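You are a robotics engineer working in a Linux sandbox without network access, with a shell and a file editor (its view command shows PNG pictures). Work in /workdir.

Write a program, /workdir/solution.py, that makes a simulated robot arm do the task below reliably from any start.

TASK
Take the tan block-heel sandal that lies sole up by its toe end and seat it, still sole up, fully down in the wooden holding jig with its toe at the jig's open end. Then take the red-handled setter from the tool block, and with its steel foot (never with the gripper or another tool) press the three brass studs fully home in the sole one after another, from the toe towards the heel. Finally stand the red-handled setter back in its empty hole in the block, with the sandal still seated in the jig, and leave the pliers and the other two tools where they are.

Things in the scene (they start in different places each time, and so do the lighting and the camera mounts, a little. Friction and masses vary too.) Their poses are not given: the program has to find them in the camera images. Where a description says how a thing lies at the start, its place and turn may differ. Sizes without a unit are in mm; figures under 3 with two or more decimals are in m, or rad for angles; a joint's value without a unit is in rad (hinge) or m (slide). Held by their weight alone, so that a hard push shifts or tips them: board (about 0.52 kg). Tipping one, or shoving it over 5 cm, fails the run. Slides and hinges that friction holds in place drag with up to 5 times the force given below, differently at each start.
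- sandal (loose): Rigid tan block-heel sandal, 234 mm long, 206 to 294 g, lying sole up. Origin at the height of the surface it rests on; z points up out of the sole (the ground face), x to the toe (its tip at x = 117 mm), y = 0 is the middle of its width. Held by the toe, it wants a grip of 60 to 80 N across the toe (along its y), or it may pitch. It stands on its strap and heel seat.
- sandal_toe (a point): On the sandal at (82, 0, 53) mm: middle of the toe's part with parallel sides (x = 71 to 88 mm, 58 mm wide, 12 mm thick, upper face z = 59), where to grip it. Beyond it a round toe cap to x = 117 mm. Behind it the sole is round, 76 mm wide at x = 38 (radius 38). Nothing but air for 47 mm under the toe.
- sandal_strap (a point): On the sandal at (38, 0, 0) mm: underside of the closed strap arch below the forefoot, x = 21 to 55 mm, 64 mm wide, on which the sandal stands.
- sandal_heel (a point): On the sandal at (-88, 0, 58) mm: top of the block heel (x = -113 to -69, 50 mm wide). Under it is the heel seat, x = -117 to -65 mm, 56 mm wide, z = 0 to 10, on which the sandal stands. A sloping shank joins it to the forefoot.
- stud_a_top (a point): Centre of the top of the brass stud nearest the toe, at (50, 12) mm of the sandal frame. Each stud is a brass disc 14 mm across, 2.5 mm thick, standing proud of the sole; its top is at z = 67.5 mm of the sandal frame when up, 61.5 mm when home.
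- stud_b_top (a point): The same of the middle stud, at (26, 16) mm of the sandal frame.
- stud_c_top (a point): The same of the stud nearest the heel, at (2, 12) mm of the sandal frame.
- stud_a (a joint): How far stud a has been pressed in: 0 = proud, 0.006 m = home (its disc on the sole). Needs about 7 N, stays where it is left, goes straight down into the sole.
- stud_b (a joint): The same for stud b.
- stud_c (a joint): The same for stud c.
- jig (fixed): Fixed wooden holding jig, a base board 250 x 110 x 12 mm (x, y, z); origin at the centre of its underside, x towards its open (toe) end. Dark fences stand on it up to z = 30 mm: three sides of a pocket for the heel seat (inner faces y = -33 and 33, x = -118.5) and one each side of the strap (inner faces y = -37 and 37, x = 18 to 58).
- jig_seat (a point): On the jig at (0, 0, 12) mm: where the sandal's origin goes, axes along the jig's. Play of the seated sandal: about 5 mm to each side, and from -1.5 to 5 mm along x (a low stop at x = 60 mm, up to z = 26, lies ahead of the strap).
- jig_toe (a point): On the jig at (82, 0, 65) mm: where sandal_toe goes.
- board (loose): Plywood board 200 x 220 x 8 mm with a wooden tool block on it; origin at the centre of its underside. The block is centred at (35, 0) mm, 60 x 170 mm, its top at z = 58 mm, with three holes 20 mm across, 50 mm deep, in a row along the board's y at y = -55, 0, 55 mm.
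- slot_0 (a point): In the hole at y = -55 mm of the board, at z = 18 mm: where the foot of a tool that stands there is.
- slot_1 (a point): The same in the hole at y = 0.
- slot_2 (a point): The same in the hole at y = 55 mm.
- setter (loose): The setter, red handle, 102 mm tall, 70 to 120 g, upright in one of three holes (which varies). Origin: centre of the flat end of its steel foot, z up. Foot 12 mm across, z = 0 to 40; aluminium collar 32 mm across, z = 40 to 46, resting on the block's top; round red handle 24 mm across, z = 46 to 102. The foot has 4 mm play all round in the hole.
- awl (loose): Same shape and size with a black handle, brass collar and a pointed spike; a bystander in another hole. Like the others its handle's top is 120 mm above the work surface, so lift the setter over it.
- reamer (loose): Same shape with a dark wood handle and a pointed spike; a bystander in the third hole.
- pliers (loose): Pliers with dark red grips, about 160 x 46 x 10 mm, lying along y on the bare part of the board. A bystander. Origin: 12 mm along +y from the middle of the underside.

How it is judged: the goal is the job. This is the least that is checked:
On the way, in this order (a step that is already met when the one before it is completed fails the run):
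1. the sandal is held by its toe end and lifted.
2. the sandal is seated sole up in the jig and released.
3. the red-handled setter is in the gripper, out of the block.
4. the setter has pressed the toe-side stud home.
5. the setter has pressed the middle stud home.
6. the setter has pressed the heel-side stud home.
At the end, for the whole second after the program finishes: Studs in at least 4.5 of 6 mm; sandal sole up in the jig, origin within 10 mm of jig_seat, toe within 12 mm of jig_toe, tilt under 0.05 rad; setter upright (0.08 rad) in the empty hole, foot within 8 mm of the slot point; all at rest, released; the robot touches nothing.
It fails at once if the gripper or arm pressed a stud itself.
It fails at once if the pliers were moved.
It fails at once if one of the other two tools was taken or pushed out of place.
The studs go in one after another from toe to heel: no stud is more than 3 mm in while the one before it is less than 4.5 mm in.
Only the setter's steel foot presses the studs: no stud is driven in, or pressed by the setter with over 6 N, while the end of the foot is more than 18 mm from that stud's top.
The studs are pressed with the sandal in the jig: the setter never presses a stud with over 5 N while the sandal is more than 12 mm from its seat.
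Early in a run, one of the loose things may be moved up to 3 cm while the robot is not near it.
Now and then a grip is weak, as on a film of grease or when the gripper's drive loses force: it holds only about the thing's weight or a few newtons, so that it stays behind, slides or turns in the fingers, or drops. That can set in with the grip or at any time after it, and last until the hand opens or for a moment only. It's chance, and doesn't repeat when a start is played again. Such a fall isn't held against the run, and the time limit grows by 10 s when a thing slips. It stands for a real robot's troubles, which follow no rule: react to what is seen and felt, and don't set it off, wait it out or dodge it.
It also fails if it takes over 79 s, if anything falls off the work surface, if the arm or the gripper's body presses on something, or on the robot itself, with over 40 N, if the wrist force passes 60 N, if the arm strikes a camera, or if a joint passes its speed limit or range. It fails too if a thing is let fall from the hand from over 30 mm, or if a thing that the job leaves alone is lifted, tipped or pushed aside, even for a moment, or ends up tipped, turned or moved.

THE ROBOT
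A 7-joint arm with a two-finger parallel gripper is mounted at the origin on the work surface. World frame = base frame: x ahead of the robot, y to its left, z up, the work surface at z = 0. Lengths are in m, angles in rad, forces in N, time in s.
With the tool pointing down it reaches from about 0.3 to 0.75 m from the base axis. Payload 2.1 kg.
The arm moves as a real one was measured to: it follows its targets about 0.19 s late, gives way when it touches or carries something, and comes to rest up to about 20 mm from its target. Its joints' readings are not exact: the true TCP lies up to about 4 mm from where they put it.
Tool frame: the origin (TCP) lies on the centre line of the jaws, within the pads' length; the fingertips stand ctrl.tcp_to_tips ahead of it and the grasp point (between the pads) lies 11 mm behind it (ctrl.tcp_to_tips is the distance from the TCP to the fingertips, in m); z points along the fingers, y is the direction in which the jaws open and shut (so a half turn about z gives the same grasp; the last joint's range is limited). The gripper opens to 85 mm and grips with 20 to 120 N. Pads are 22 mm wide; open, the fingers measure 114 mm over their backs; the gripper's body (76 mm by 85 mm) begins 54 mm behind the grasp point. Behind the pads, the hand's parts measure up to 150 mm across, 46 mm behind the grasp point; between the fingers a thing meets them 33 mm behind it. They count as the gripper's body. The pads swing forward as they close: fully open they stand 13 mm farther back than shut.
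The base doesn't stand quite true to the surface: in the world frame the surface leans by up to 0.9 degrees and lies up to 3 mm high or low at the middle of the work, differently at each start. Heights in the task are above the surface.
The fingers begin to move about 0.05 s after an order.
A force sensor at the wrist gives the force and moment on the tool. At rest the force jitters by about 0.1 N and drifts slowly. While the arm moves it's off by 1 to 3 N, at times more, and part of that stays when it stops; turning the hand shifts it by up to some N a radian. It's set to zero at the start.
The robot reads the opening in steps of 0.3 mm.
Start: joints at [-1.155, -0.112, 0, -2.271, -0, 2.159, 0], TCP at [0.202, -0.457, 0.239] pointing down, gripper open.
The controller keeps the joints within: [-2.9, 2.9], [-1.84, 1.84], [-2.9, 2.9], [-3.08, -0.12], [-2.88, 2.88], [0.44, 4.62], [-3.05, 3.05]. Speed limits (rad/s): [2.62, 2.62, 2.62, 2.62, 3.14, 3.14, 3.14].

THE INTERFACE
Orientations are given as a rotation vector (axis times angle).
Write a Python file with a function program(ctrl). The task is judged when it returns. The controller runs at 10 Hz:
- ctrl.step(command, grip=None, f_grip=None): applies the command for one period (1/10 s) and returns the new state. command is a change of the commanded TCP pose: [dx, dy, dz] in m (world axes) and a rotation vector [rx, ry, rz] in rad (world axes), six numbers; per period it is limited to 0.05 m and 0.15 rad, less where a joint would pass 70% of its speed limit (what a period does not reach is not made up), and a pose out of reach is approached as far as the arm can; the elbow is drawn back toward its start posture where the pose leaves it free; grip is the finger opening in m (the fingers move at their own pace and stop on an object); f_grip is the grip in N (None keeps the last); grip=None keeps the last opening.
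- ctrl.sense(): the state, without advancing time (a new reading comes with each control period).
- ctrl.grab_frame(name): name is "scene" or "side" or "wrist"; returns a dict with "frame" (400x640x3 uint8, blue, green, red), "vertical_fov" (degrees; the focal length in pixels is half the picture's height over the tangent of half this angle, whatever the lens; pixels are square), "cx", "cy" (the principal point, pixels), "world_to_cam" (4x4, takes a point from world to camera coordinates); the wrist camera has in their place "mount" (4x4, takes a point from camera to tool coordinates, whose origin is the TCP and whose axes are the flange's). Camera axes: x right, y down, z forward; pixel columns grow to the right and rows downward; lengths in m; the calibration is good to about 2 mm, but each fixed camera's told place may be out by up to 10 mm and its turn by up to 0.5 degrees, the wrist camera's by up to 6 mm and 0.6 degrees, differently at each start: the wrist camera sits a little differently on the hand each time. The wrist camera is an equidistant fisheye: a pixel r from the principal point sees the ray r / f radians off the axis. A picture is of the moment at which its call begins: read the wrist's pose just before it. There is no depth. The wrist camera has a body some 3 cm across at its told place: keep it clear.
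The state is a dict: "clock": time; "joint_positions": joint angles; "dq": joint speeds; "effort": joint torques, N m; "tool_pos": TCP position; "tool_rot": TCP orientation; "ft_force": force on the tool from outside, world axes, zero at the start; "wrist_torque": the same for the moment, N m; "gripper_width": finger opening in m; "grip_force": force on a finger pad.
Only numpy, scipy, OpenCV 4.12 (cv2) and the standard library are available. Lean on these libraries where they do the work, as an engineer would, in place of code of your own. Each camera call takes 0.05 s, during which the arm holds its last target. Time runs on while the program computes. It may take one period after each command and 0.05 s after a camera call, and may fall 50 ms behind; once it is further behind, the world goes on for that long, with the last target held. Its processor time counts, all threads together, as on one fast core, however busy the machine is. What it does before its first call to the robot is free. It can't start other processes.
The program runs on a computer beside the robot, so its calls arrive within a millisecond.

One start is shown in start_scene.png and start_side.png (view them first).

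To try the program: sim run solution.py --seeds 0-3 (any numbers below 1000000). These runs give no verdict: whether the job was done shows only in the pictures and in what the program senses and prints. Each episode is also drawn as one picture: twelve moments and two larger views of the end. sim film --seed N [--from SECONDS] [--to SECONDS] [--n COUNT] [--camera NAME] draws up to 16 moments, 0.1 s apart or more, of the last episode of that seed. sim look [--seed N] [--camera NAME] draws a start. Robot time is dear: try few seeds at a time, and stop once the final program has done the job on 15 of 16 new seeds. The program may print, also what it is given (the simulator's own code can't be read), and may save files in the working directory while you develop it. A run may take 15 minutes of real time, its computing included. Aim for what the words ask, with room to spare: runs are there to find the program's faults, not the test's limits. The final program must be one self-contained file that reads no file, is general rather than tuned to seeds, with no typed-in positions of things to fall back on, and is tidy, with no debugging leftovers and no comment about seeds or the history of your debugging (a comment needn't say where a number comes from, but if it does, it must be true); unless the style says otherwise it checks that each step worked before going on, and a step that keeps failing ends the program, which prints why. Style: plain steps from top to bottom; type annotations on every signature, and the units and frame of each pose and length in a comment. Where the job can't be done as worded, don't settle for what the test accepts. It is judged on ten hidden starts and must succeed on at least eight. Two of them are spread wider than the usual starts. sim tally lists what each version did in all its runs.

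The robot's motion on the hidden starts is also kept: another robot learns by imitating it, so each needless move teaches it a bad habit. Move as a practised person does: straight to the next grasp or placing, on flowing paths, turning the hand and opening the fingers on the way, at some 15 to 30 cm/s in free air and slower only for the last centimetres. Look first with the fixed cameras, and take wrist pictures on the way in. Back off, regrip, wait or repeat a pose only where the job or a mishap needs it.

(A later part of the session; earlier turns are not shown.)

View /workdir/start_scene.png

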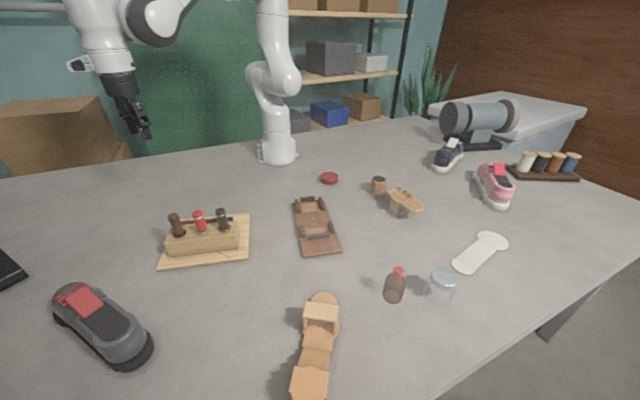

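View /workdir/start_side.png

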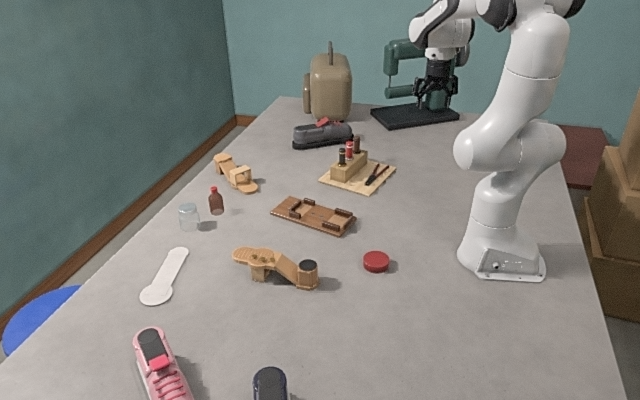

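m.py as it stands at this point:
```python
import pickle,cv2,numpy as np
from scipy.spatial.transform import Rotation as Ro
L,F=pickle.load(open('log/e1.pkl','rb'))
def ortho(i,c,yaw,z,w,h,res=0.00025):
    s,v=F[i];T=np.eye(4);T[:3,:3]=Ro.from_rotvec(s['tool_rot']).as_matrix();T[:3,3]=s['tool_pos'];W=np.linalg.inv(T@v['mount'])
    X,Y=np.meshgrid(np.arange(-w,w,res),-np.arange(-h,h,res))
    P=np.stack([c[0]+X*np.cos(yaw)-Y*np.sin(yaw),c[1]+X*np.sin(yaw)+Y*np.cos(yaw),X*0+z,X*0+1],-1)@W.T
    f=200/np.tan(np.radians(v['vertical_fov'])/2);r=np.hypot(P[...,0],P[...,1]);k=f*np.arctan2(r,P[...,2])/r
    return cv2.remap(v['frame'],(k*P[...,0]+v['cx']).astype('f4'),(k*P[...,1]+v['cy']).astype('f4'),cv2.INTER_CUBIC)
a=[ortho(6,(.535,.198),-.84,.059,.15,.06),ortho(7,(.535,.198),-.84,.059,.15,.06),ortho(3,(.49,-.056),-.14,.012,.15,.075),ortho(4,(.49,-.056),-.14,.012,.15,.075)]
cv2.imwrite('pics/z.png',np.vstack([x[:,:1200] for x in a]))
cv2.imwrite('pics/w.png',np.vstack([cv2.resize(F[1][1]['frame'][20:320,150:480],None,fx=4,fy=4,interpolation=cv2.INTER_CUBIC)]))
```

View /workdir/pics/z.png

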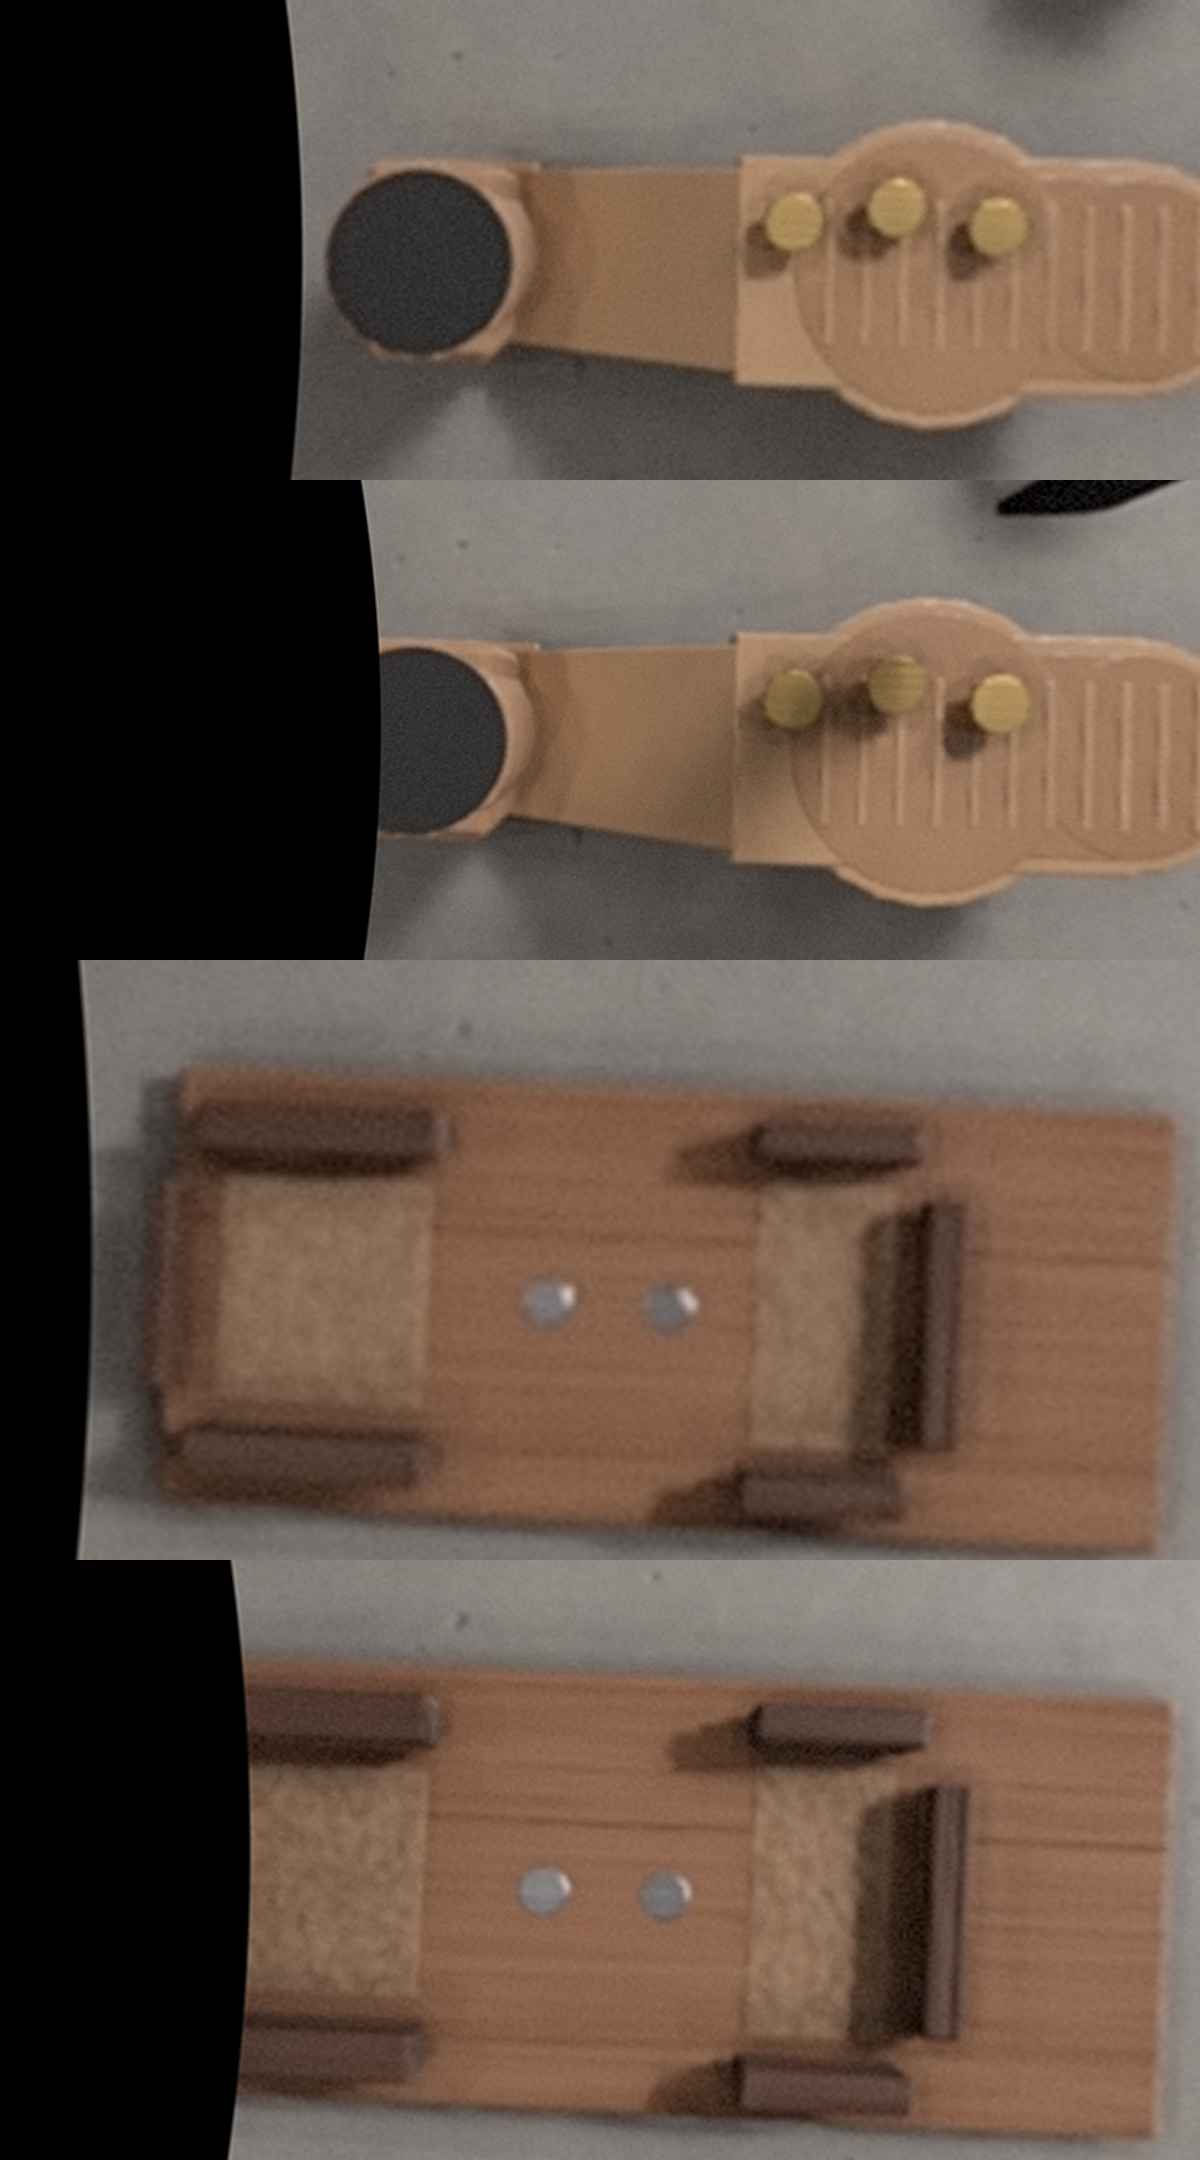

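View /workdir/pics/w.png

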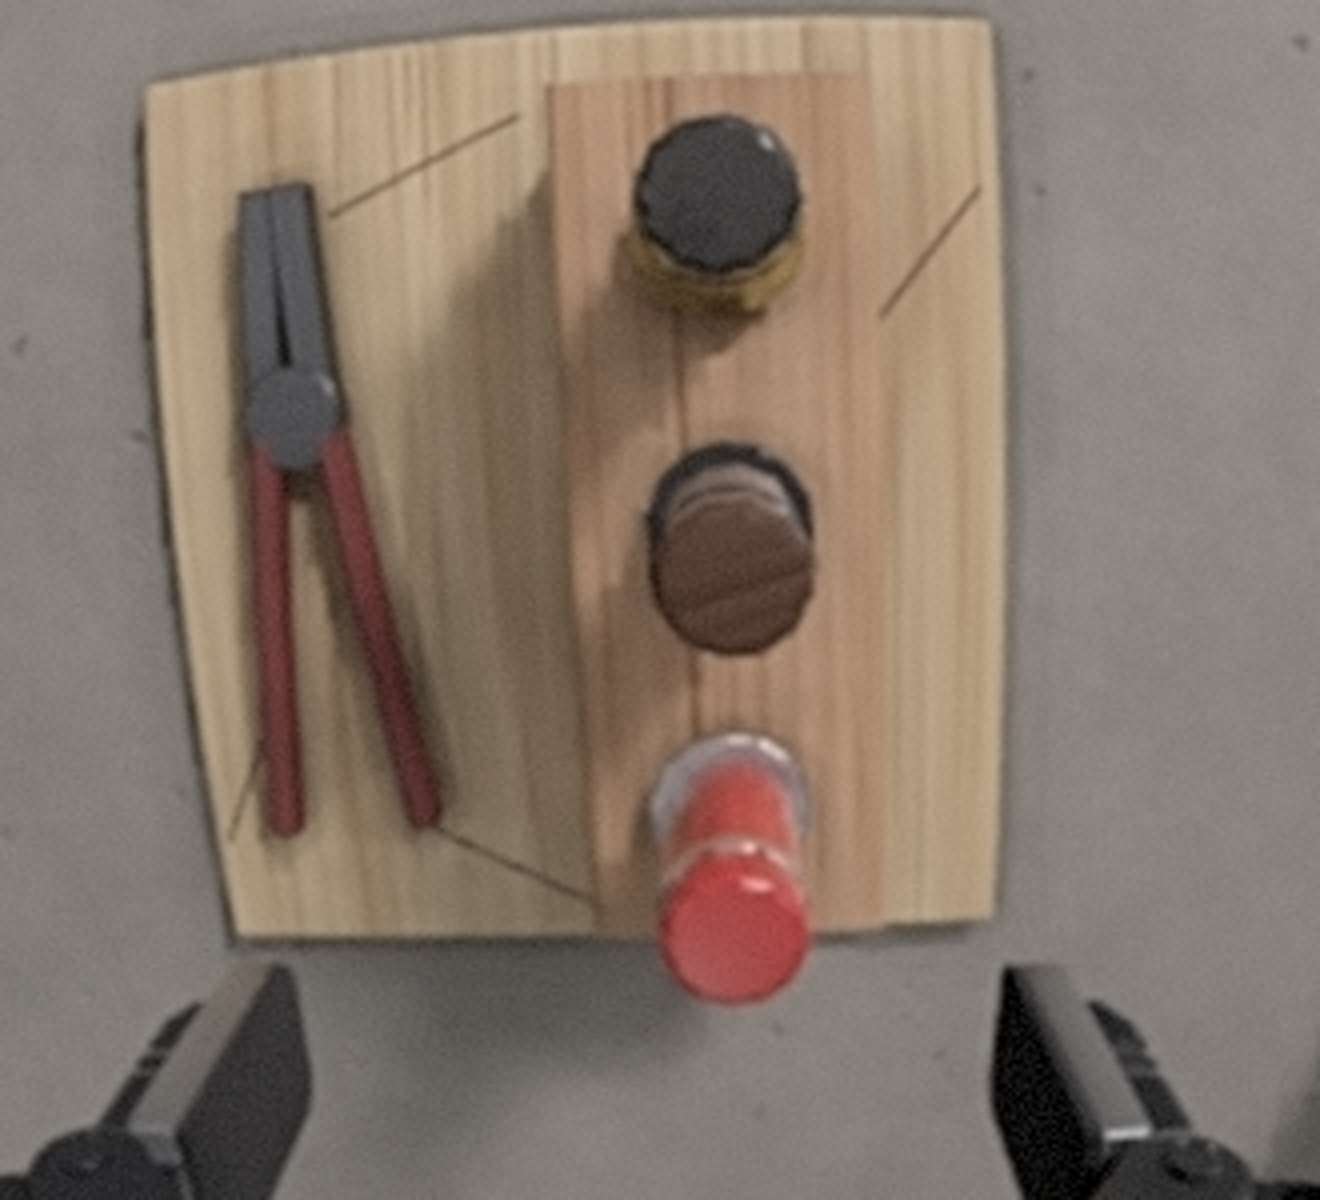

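```bash
cd /workdir; sleep 100; cat fit.log; cat > m.py <<'E'
import pickle,cv2,numpy as np
D=[pickle.load(open(f'data/s{k}.pkl','rb')) for k in range(12)]
ims=[]
for d in D:
    v=d['wrist'];im=cv2.resize(v['frame'][240:330,160:480],None,fx=3,fy=3,interpolation=cv2.INTER_CUBIC)
    W=np.linalg.inv(v['mount']);f=200/np.tan(np.radians(v['vertical_fov'])/2)
    for sg in(1,-1):
        P=np.array([[-.011,sg*.049,-.005,1],[-.011,sg*.0426,-.005,1],[.011,sg*.0426,-.005,1],[.011,sg*.0426,-.03,1]])@W.T
        r=np.hypot(P[:,0],P[:,1]);k=f*np.arctan2(r,P[:,2])/r
        uv=np.c_[k*P[:,0]+v['cx']-160+.5,k*P[:,1]+v['cy']-240+.5]*3
        cv2.polylines(im,[uv.astype('i4')],False,(0,255,0))
    ims.append(im)
cv2.imwrite('pics/z.png',np.vstack([np.hstack(ims[i:i+2]) for i in range(0,12,2)]))
E
python3 m.py
```

View /workdir/pics/z.png

```text
[247.62 132.83  73.99  21.03  12.22  25.54  39.12  46.07  52.96]
[ 0.69  1.01  0.52  0.8   0.79  0.54  0.38  0.2  -1.53  0.2   1.05  0.18  0.44  0.03  0.81  1.16  1.09  1.04  0.43  0.05  0.9   0.89] [0.77 0.97 0.9  0.35 0.28 0.36]
```

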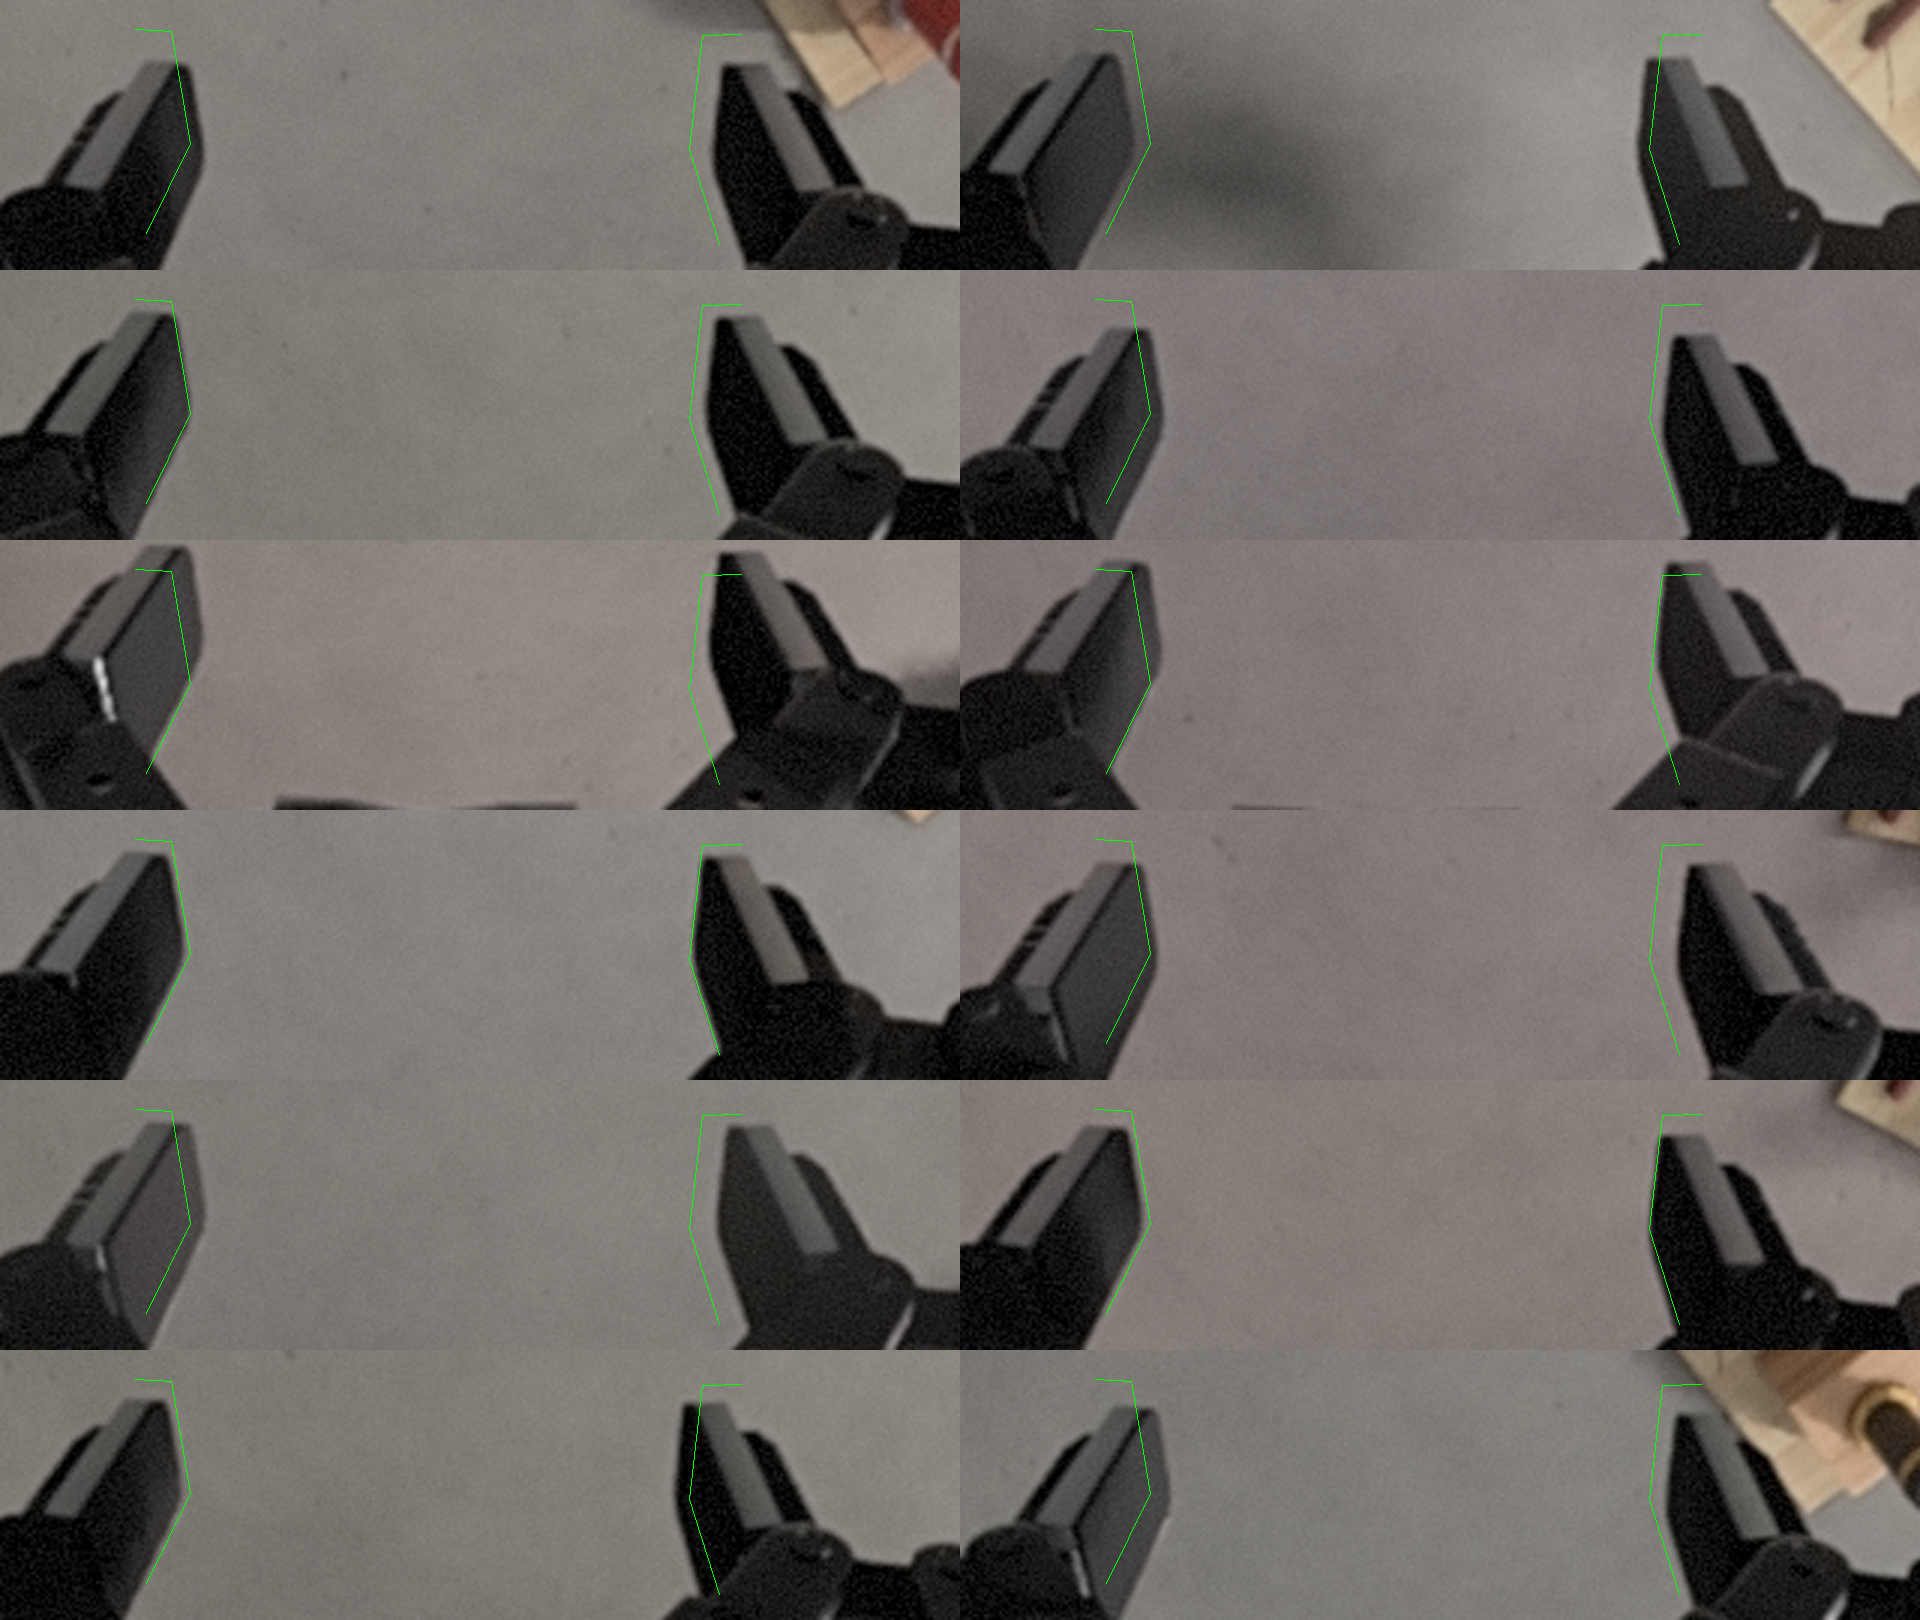

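```bash
cd /workdir; cat > vis.py <<'E'
from dataclasses import dataclass
from functools import cached_property
from typing import Any, Callable, Optional, Sequence

import cv2
import numpy as np
from scipy.spatial.transform import Rotation

cv2.setNumThreads(1)
Array = np.ndarray
MM = 0.001

# ---------------------------------------------------------------- geometry
# A pose is a 4x4 matrix in m that takes a point from the thing's own frame to
# the world frame, unless its comment names another frame.


def make_pose(position: Sequence[float], turn: Sequence[float] = (0, 0, 0)) -> Array:
    """Pose from a position (m) and a rotation vector (rad)."""
    pose = np.eye(4)
    pose[:3, :3] = Rotation.from_rotvec(turn).as_matrix()
    pose[:3, 3] = position
    return pose


def apply(pose: Array, points: Array) -> Array:
    """Points (m, ... x 3) taken through a pose."""
    return points @ pose[:3, :3].T + pose[:3, 3]


def heading(pose: Array) -> float:
    """Direction of a pose's x axis about the world's z (rad)."""
    return float(np.arctan2(pose[1, 0], pose[0, 0]))


# ---------------------------------------------------------------- pictures
# Colour contrasts, as weights on log(blue, green, red).
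WARM = np.array([-1.0, 0.0, 1.0])
RED = np.array([0.0, -0.7, 0.7])
BRASS = np.array([-1.0, 2.0, -1.0])
DARK = np.array([-0.2, -0.2, -0.2])
LOG_TABLE = np.log(np.arange(256, dtype=np.float32) + 12)


@dataclass
class View:
    """One picture and the place of its camera."""
    shot: dict                       # as grab_frame returns it
    camera: Array                    # pose of the camera
    tool: Optional[Array] = None     # pose of the TCP, for a wrist picture
    opening: float = 0.0             # finger opening (m), for a wrist picture

    @cached_property
    def logs(self) -> Array:
        """Logarithm of the smoothed picture, in which shade hardly changes a hue."""
        return cv2.LUT(cv2.GaussianBlur(self.shot["frame"], (0, 0), 0.8), LOG_TABLE)

    @cached_property
    def table(self) -> Array:
        """Log colour of the work surface, which fills most of the picture's middle."""
        return np.median(self.logs[140:300:4, 100:540:4], axis=(0, 1))

    def project(self, points: Array) -> Array:
        """Pixels of world points (m)."""
        local = apply(np.linalg.inv(self.camera), points)
        focal = len(self.shot["frame"]) / 2 / np.tan(np.radians(self.shot["vertical_fov"]) / 2)
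        off_axis = np.hypot(local[..., 0], local[..., 1]) + 1e-9
        angle = np.arctan2(off_axis, local[..., 2])
        radius = focal * (np.tan(angle) if self.tool is None else angle)
        return local[..., :2] * (radius / off_axis)[..., None] + (self.shot["cx"], self.shot["cy"])

    def sample(self, pixels: Array) -> Array:
        """Log colours at a 2D array of pixels."""
        return cv2.remap(self.logs, pixels.astype(np.float32), None, cv2.INTER_LINEAR,
                         borderMode=cv2.BORDER_REPLICATE)

    def sees(self, points: Array) -> Array:
        """Which world points (m) are in the picture and not behind the hand."""
        pixels = self.project(points)
        seen = np.all((pixels > 3) & (pixels < np.array(self.logs.shape[1::-1]) - 4), axis=-1)
        if self.tool is not None:
            to_tool = np.linalg.inv(self.tool)
            eye = apply(to_tool, self.camera[:3, 3])
            rays = apply(to_tool, points) - eye
            tips = 0.010 - 0.013 * (self.opening / 0.085) ** 3      # m, tool z
            for face in (-0.011, 0.011):                            # m, tool x of the pads' sides
                reach = (face - eye[0]) / np.maximum(rays[..., 0], 1e-6)
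                hit = eye + reach[..., None] * rays
                finger = (hit[..., 2] < tips) & (np.abs(hit[..., 1]) > self.opening / 2 - 0.001)
                seen &= ~((reach < 1.05) & (finger | (hit[..., 2] < -0.035)))
        return seen


# ---------------------------------------------------------------- models
# Edges are rows of 9 numbers in the thing's frame: a point (m), the edge's direction (with the
# thing on its left, as the camera sees it) and the contrast in which the thing stands out.
# All sizes passed to the builders below are in mm.


def line(start: Sequence[float], end: Sequence[float], contrast: Array, pitch: float = 4) -> Array:
    """Edges along a straight line."""
    span = np.subtract(end, start)
    length = np.linalg.norm(span)
    count = max(2, round(length / pitch))
    points = start + np.outer((np.arange(count) + 0.5) / count, span)
    return np.hstack([points * MM, np.tile([*span / length, *contrast], (count, 1))])


def arc(centre: Sequence[float], radius: float, contrast: Array,
        degrees: tuple[float, float] = (0, 360), pitch: float = 3) -> Array:
    """Edges along a level arc."""
    count = round(np.radians(degrees[1] - degrees[0]) * radius / pitch)
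    angles = np.radians(np.linspace(*degrees, 2 * count + 1)[1::2])
    out = np.column_stack([np.cos(angles), np.sin(angles), np.zeros(count)])
    return np.hstack([(centre + radius * out) * MM, np.cross([0, 0, 1], out),
                      np.tile(contrast, (count, 1))])


def box(x: tuple[float, float], y: tuple[float, float], z: float, contrast: Array,
        pitch: float = 5) -> Array:
    """Edges round a level rectangle."""
    corners = [(x[0], y[0], z), (x[1], y[0], z), (x[1], y[1], z), (x[0], y[1], z)]
    return np.vstack([line(corners[i - 1], corners[i], contrast, pitch) for i in range(4)])


def silhouette(rim: Array, thickness: float, eye: Array) -> Array:
    """Outline of a slab from its top rim: a side that faces the eye (m) ends at its foot."""
    facing = np.sum(np.cross(rim[:, 3:6], [0, 0, 1]) * (eye - rim[:, :3]), axis=1) > 0
    edges = rim.copy()
    edges[facing, 2] -= thickness * MM
    return edges


STUDS = np.array([(50, 12, 67.5), (26, 16, 67.5), (2, 12, 67.5)])   # mm, sandal frame, proud
SOLE_RIM = np.vstack([
    arc((88, 0, 59), 29, WARM, (-90, 90)),
    arc((38, 0, 59), 38, WARM, (55, 125)), arc((38, 0, 59), 38, WARM, (-125, -55)),
    line((88, 29, 59), (66, 29, 59), WARM), line((66, -29, 59), (88, -29, 59), WARM),
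    line((10, 29, 59), (-12, 29, 59), WARM), line((-12, -29, 59), (10, -29, 59), WARM)])
HEEL_CAP = arc((-91, 0, 58), 23, DARK - WARM / 2)
STUD_RIMS = np.vstack([arc(stud, 7, BRASS) for stud in STUDS])
JIG_RIM = box((-125, 125), (-55, 55), 12, WARM)
BOARD_RIM = box((-100, 100), (-110, 110), 8, WARM)
FINGER_EDGES = np.vstack([
    line((-10, 42.6, -5), (10, 42.6, -5), DARK, 1), line((10, -42.6, -5), (-10, -42.6, -5), DARK, 1),
    line((11, 42.6, -7), (11, 42.6, -25), DARK, 1), line((11, -42.6, -25), (11, -42.6, -7), DARK, 1),
    line((-11, 48, -5), (-11, 43.5, -5), DARK, 0.6), line((-11, -43.5, -5), (-11, -48, -5), DARK, 0.6)])


def sandal_edges(eye: Array) -> Array:
    return np.vstack([silhouette(SOLE_RIM, 12, eye), HEEL_CAP, STUD_RIMS])


def jig_edges(eye: Array) -> Array:
    return silhouette(JIG_RIM, 12, eye)


def board_edges(eye: Array) -> Array:
    return silhouette(BOARD_RIM, 8, eye)


def setter_edges(eye: Array) -> Array:
    near = np.degrees(np.arctan2(eye[1], eye[0]))
    side = np.degrees(np.arccos(min(1.0, 12 * MM / np.hypot(eye[0], eye[1]))))
    left, right = (12 * np.array([np.cos(a), np.sin(a)]) for a in np.radians([near - side, near + side]))
    return np.vstack([
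        arc((0, 0, 102), 12, RED, (near + side, near + 360 - side), 1.5),
        line((*left, 100), (*left, 48), RED, 2), line((*right, 48), (*right, 100), RED, 2),
        arc((0, 0, 46), 12, RED, (near - 70, near + 70), 1.5),
        arc((0, 0, 40), 16, -WARM, (near - 80, near + 80), 1.5)])


def fit_edges(view: View, edges_of: Callable[[Array], Array], guess: Array, spread: Sequence[float],
              reaches: Sequence[int] = (8, 4, 2, 2)) -> tuple[Array, float]:
    """Pose that lays a model's edges on the picture's, and the share of them that were found.

    spread is how far the guess may be off along (m) and about (rad) its own axes;
    reaches are the distances (pixels) searched across the edges, pass by pass.
    """
    change = np.zeros(6)
    pose, share = guess, 0.0
    for reach in reaches:
        edges = edges_of(apply(np.linalg.inv(pose), view.camera[:3, 3]))
        edges = edges[view.sees(apply(pose, edges[:, :3]))]
        if len(edges) < 30:
            return guess, 0.0
        pixels = view.project(apply(pose, edges[:, :3]))
        along = view.project(apply(pose, edges[:, :3] + MM * edges[:, 3:6])) - pixels
        outward = along[:, ::-1] * (-1, 1) / np.linalg.norm(along, axis=1, keepdims=True)
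        offsets = np.arange(-reach - 1.5, reach + 1.6, 0.5)
        colours = view.sample(pixels[:, None] + offsets[:, None] * outward[:, None])
        profile = np.einsum("nkc,nc->nk", colours, edges[:, 6:])
        drop = profile[:, :-6] - profile[:, 6:]
        peak = np.maximum(drop.max(axis=1, keepdims=True), 1e-6)
        near_peak = np.abs(np.arange(drop.shape[1]) - drop.argmax(axis=1)[:, None]) <= 3
        mass = np.maximum(drop / peak - 0.6, 0) * near_peak + 1e-9
        miss = mass @ offsets[3:-3] / mass.sum(axis=1)
        strength = np.clip(peak[:, 0] / 0.08 - 0.7, 0, 1)
        slopes = np.column_stack([
            np.sum((view.project(apply(guess @ make_pose(*(change + nudge).reshape(2, 3)), edges[:, :3]))
                    - pixels) * outward, axis=1) / 1e-4 for nudge in 1e-4 * np.eye(6)])
        stiffness = 1 / np.square(spread)
        step = np.zeros(6)
        for scale in np.geomspace(reach, max(0.6, reach / 4), 5):
            weights = 0.25 * strength / (1 + ((miss - slopes @ step) / scale) ** 2) ** 2
            step = np.linalg.solve(slopes.T * weights @ slopes + np.diag(stiffness),
                                   slopes.T * weights @ miss - stiffness * change)
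        change += step
        pose = guess @ make_pose(*change.reshape(2, 3))
        share = float(np.mean(strength * (np.abs(miss - slopes @ step) < 1.2)))
    return pose, share


# A patch is a level rectangle (x0, x1, y0, y1, z in mm, thing's frame), the cue looked for on it
# and its weight in the score.
Patch = tuple[tuple[float, float, float, float, float], str, float]


def frame_of(x: float, y: float, z: float, weight: float) -> list[Patch]:
    """Patches of bare table just outside a rectangle of half sizes x and y (mm)."""
    sides = [(x + 8, x + 25, -y, y), (-x - 25, -x - 8, -y, y), (-x, x, y + 8, y + 25), (-x, x, -y - 25, -y - 8)]
    return [((*side, z), "wood", weight / 4) for side in sides]


SANDAL_PATCHES = [
    ((-8, 60, -25, 25, 58), "wood", 0.5), ((60, 110, -22, 22, 58), "wood", 0.5),
    ((-105, -25, -18, 18, 25), "wood", 0.7),
    ((-105, -77, -14, 14, 58), "wood", -0.5), ((-105, -77, -14, 14, 58), "dark", 0.3),
    ((-60, 125, 42, 60, 58), "wood", -0.5), ((-60, 125, -60, -42, 58), "wood", -0.5),
    ((124, 142, -30, 30, 58), "wood", -0.4)]
JIG_PATCHES = [
    ((-120, 0, -50, 50, 12), "wood", 0.75), ((0, 120, -50, 50, 12), "wood", 0.75), *frame_of(125, 55, 12, -1.5),
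    ((-115, -65, 33, 45, 24), "dark", 0.2), ((-115, -65, -45, -33, 24), "dark", 0.2),
    ((18, 66, -45, 45, 24), "dark", 0.2), ((80, 120, -45, 45, 12), "dark", -0.6)]
BOARD_PATCHES = [
    ((-95, 95, -105, 105, 8), "wood", 2.0), *frame_of(100, 110, 8, -1.5),
    *[((25, 45, y - 10, y + 10, 95), "handle", 0.3) for y in (-55, 0, 55)],
    ((-90, -10, -100, 100, 95), "handle", -0.5)]


def cue_at(view: View, points: Array, cue: str) -> Array:
    """How much (0 to 1) the picture shows a cue at a 2D array of world points (m)."""
    colour = view.sample(view.project(points)) - view.table
    wood, dark, red = colour @ WARM / 0.2 - 0.3, colour @ DARK / 0.3 - 0.4, colour @ RED / 0.25 - 1.3
    return np.clip({"wood": wood, "dark": dark, "red": red, "handle": np.maximum(dark, red)}[cue], 0, 1)


def search(views: Sequence[View], patches: Sequence[Patch], centre: Sequence[float],
           half_size: Sequence[float], headings: Array, cell: float = 0.006) -> tuple[Array, float]:
    """Best level pose, and its score, in a world rectangle (m) at the centre's height."""
    rim = round(0.19 / cell)                                    # cells, half size of a template
    xs, ys = (c + cell * np.arange(-round(h / cell) - rim, round(h / cell) + rim + 1)
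              for c, h in zip(centre, half_size))
    layers = []
    for height, cue in {(area[4], cue) for area, cue, _ in patches}:
        points = np.stack(np.broadcast_arrays(xs, ys[:, None], centre[2] + height * MM), axis=-1)
        seen = np.mean([cue_at(view, points, cue) for view in views], axis=0).astype(np.float32)
        template = np.zeros((2 * rim + 1, 2 * rim + 1), np.float32)
        ticks = np.arange(-rim, rim + 1) * cell / MM
        for (x0, x1, y0, y1, z), name, weight in patches:
            if (z, name) == (height, cue):
                inside = np.outer((ticks >= y0) & (ticks <= y1), (ticks >= x0) & (ticks <= x1))
                template += weight * inside / inside.sum()
        layers.append((seen, template))
    seen, template = (cv2.merge(part) for part in zip(*layers))
    best, best_score = np.eye(4), -np.inf
    for angle in headings:
        turned = cv2.warpAffine(template, cv2.getRotationMatrix2D((rim, rim), -np.degrees(angle), 1), template.shape[:2])
        _, score, _, (column, row) = cv2.minMaxLoc(cv2.matchTemplate(seen, turned, cv2.TM_CCORR))
        if score > best_score:
            best, best_score = make_pose((xs[column + rim], ys[row + rim], centre[2]), (0, 0, angle)), score
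    return best, best_score
E
cat > dbg.py <<'E'
import cv2,numpy as np
def draw(im,V,view,edges_of,pose,col=(0,255,0),k=1):
    e=edges_of(V.apply(np.linalg.inv(pose),view.camera[:3,3]));P=V.apply(pose,e[:,:3])
    for p,s in zip(view.project(P),view.sees(P)):
        if np.abs(p).max()<3000: cv2.circle(im,tuple(((p+.5)*k*8-4).astype(int).tolist()),6,col if s else (255,0,0),-1,cv2.LINE_AA,3)
def big(view,k): return cv2.resize(view.shot['frame'],None,fx=k,fy=k,interpolation=cv2.INTER_CUBIC)
def tile(ims,n):
    ims=list(ims)+[ims[0]*0]*(-len(ims)%n)
    return np.vstack([np.hstack(ims[i:i+n]) for i in range(0,len(ims),n)])
def ps(T):
    from scipy.spatial.transform import Rotation as Ro
    e=Ro.from_matrix(T[:3,:3]).as_euler('xyz');return '[%.1f %.1f %.1f | %.3f %.3f %.3f]'%(*T[:3,3]*1e3,*e)
E
cat > t1.py <<'E'
import pickle,time,vis as V
from vis import *
from dbg import *
D=[pickle.load(open(f'data/s{k}.pkl','rb')) for k in range(12)]
ims=[]
for d in D:
    vs=[View(d[n],np.linalg.inv(d[n]['world_to_cam'])) for n in('scene','side')]
    im=[big(v,2) for v in vs];t=time.process_time()
    for pt,ed in((SANDAL_PATCHES,sandal_edges),(JIG_PATCHES,jig_edges),(BOARD_PATCHES,board_edges)):
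        p,s=search(vs,pt,(.5,0,0),(.28,.55),np.radians(np.arange(0,360,10)),.008)
        print(ps(p),'%.2f'%s,end='  ')
        for i,v in zip(im,vs):draw(i,V,v,ed,p,k=2)
    print('%.2f'%(time.process_time()-t))
    ims.append(np.vstack([im[0][280:620,240:940],im[1][240:700,300:1000]]))
    w=View(d['wrist'],d['wrist']['mount'],np.eye(4),.2)
    w.sees=lambda p:np.ones(len(p),bool)
    p,s=fit_edges(w,lambda e:FINGER_EDGES,np.eye(4),[.004]*3+[.002,.002,.006],(16,8,4,2,2));print('   fingers',ps(p),s)
cv2.imwrite('pics/z.png',cv2.resize(tile(ims,4),None,fx=.7,fy=.7,interpolation=cv2.INTER_AREA))
E
OMP_NUM_THREADS=1 python3 t1.py
```

View /workdir/pics/z.png

```text
[540.0 192.0 0.0 | 0.000 0.000 -0.873] 1.54  [492.0 -56.0 0.0 | 0.000 0.000 -0.175] 1.47  [388.0 -376.0 0.0 | 0.000 0.000 -0.524] 1.78  0.76
   fingers [-5.9 6.9 0.6 | 0.000 0.000 0.001] 0.23561328960501635
[492.0 424.0 0.0 | 0.000 0.000 0.175] 1.45  [604.0 -80.0 0.0 | 0.000 0.000 -0.524] 1.27  [524.0 -400.0 0.0 | 0.000 0.000 -0.349] 1.95  0.67
   fingers [-4.2 -6.1 1.0 | -0.000 0.000 -0.001] 0.20771469292433362
[500.0 224.0 0.0 | 0.000 0.000 -0.175] 1.51  [460.0 32.0 0.0 | 0.000 0.000 -0.349] 1.50  [460.0 -304.0 0.0 | 0.000 0.000 0.000] 2.10  0.71
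   fingers [1.1 -6.0 -2.7 | 0.000 -0.000 0.000] 0.0759542882442474
[420.0 400.0 0.0 | 0.000 0.000 0.000] 1.29  [412.0 144.0 0.0 | 0.000 0.000 0.000] 1.51  [500.0 -152.0 0.0 | 0.000 0.000 0.175] 2.11  0.73
   fingers [1.6 -3.9 -2.3 | 0.000 -0.000 0.000] 0.17926708537599328
[556.0 312.0 0.0 | 0.000 0.000 0.000] 1.22  [508.0 -8.0 0.0 | 0.000 0.000 -0.524] 1.44  [484.0 -288.0 0.0 | 0.000 0.000 -0.349] 1.94  0.71
   fingers [1.4 -7.8 -3.2 | 0.000 -0.000 0.000] 0.1387008076128752
[532.0 208.0 0.0 | 0.000 0.000 -0.349] 1.21  [492.0 80.0 0.0 | 0.000 0.000 -0.175] 1.39  [516.0 -208.0 0.0 | 0.000 0.000 0.000] 1.96  0.73
   fingers [2.8 -5.9 -3.2 | 0.000 -0.000 0.000] 0.056526189265043714
[484.0 248.0 0.0 | 0.000 0.000 -0.524] 1.44  [436.0 32.0 0.0 | 0.000 0.000 -0.175] 1.61  [388.0 -320.0 0.0 | 0.000 0.000 -0.349] 2.01  0.73
   fingers [0.3 -4.5 -1.6 | 0.000 -0.000 0.000] 0.043478260869565216
[564.0 208.0 0.0 | 0.000 0.000 -0.524] 1.62  [508.0 8.0 0.0 | 0.000 0.000 0.000] 1.62  [492.0 -344.0 0.0 | 0.000 0.000 0.175] 2.16  0.63
   fingers [-0.0 -6.2 -1.9 | 0.000 -0.000 0.000] 0.17400825619697563
[396.0 376.0 0.0 | 0.000 0.000 0.524] 1.37  [524.0 88.0 0.0 | 0.000 0.000 0.349] 1.17  [548.0 -288.0 0.0 | 0.000 0.000 0.000] 2.01  0.61
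   fingers [0.0 3.7 -1.6 | -0.000 -0.000 -0.000] 0.02858023332512892
[428.0 352.0 0.0 | 0.000 0.000 0.349] 1.25  [556.0 -72.0 0.0 | 0.000 0.000 0.000] 1.53  [508.0 -368.0 0.0 | 0.000 0.000 0.000] 1.86  0.71
   fingers [0.0 -5.4 -1.7 | 0.000 -0.000 0.000] 0.059452336508294866
[420.0 360.0 0.0 | 0.000 0.000 0.175] 1.39  [492.0 56.0 0.0 | 0.000 0.000 0.698] 1.40  [604.0 -168.0 0.0 | 0.000 0.000 0.349] 1.73  0.68
   fingers [-3.8 -5.5 0.9 | -0.000 0.000 -0.001] 0.2693075599877731
[468.0 200.0 0.0 | 0.000 0.000 -1.047] 1.39  [500.0 -56.0 0.0 | 0.000 0.000 -0.698] 1.31  [412.0 -400.0 0.0 | 0.000 0.000 -0.349] 1.98  0.76
   fingers [1.1 -4.6 -2.1 | 0.000 -0.000 0.000] 0.09593046774034901
```

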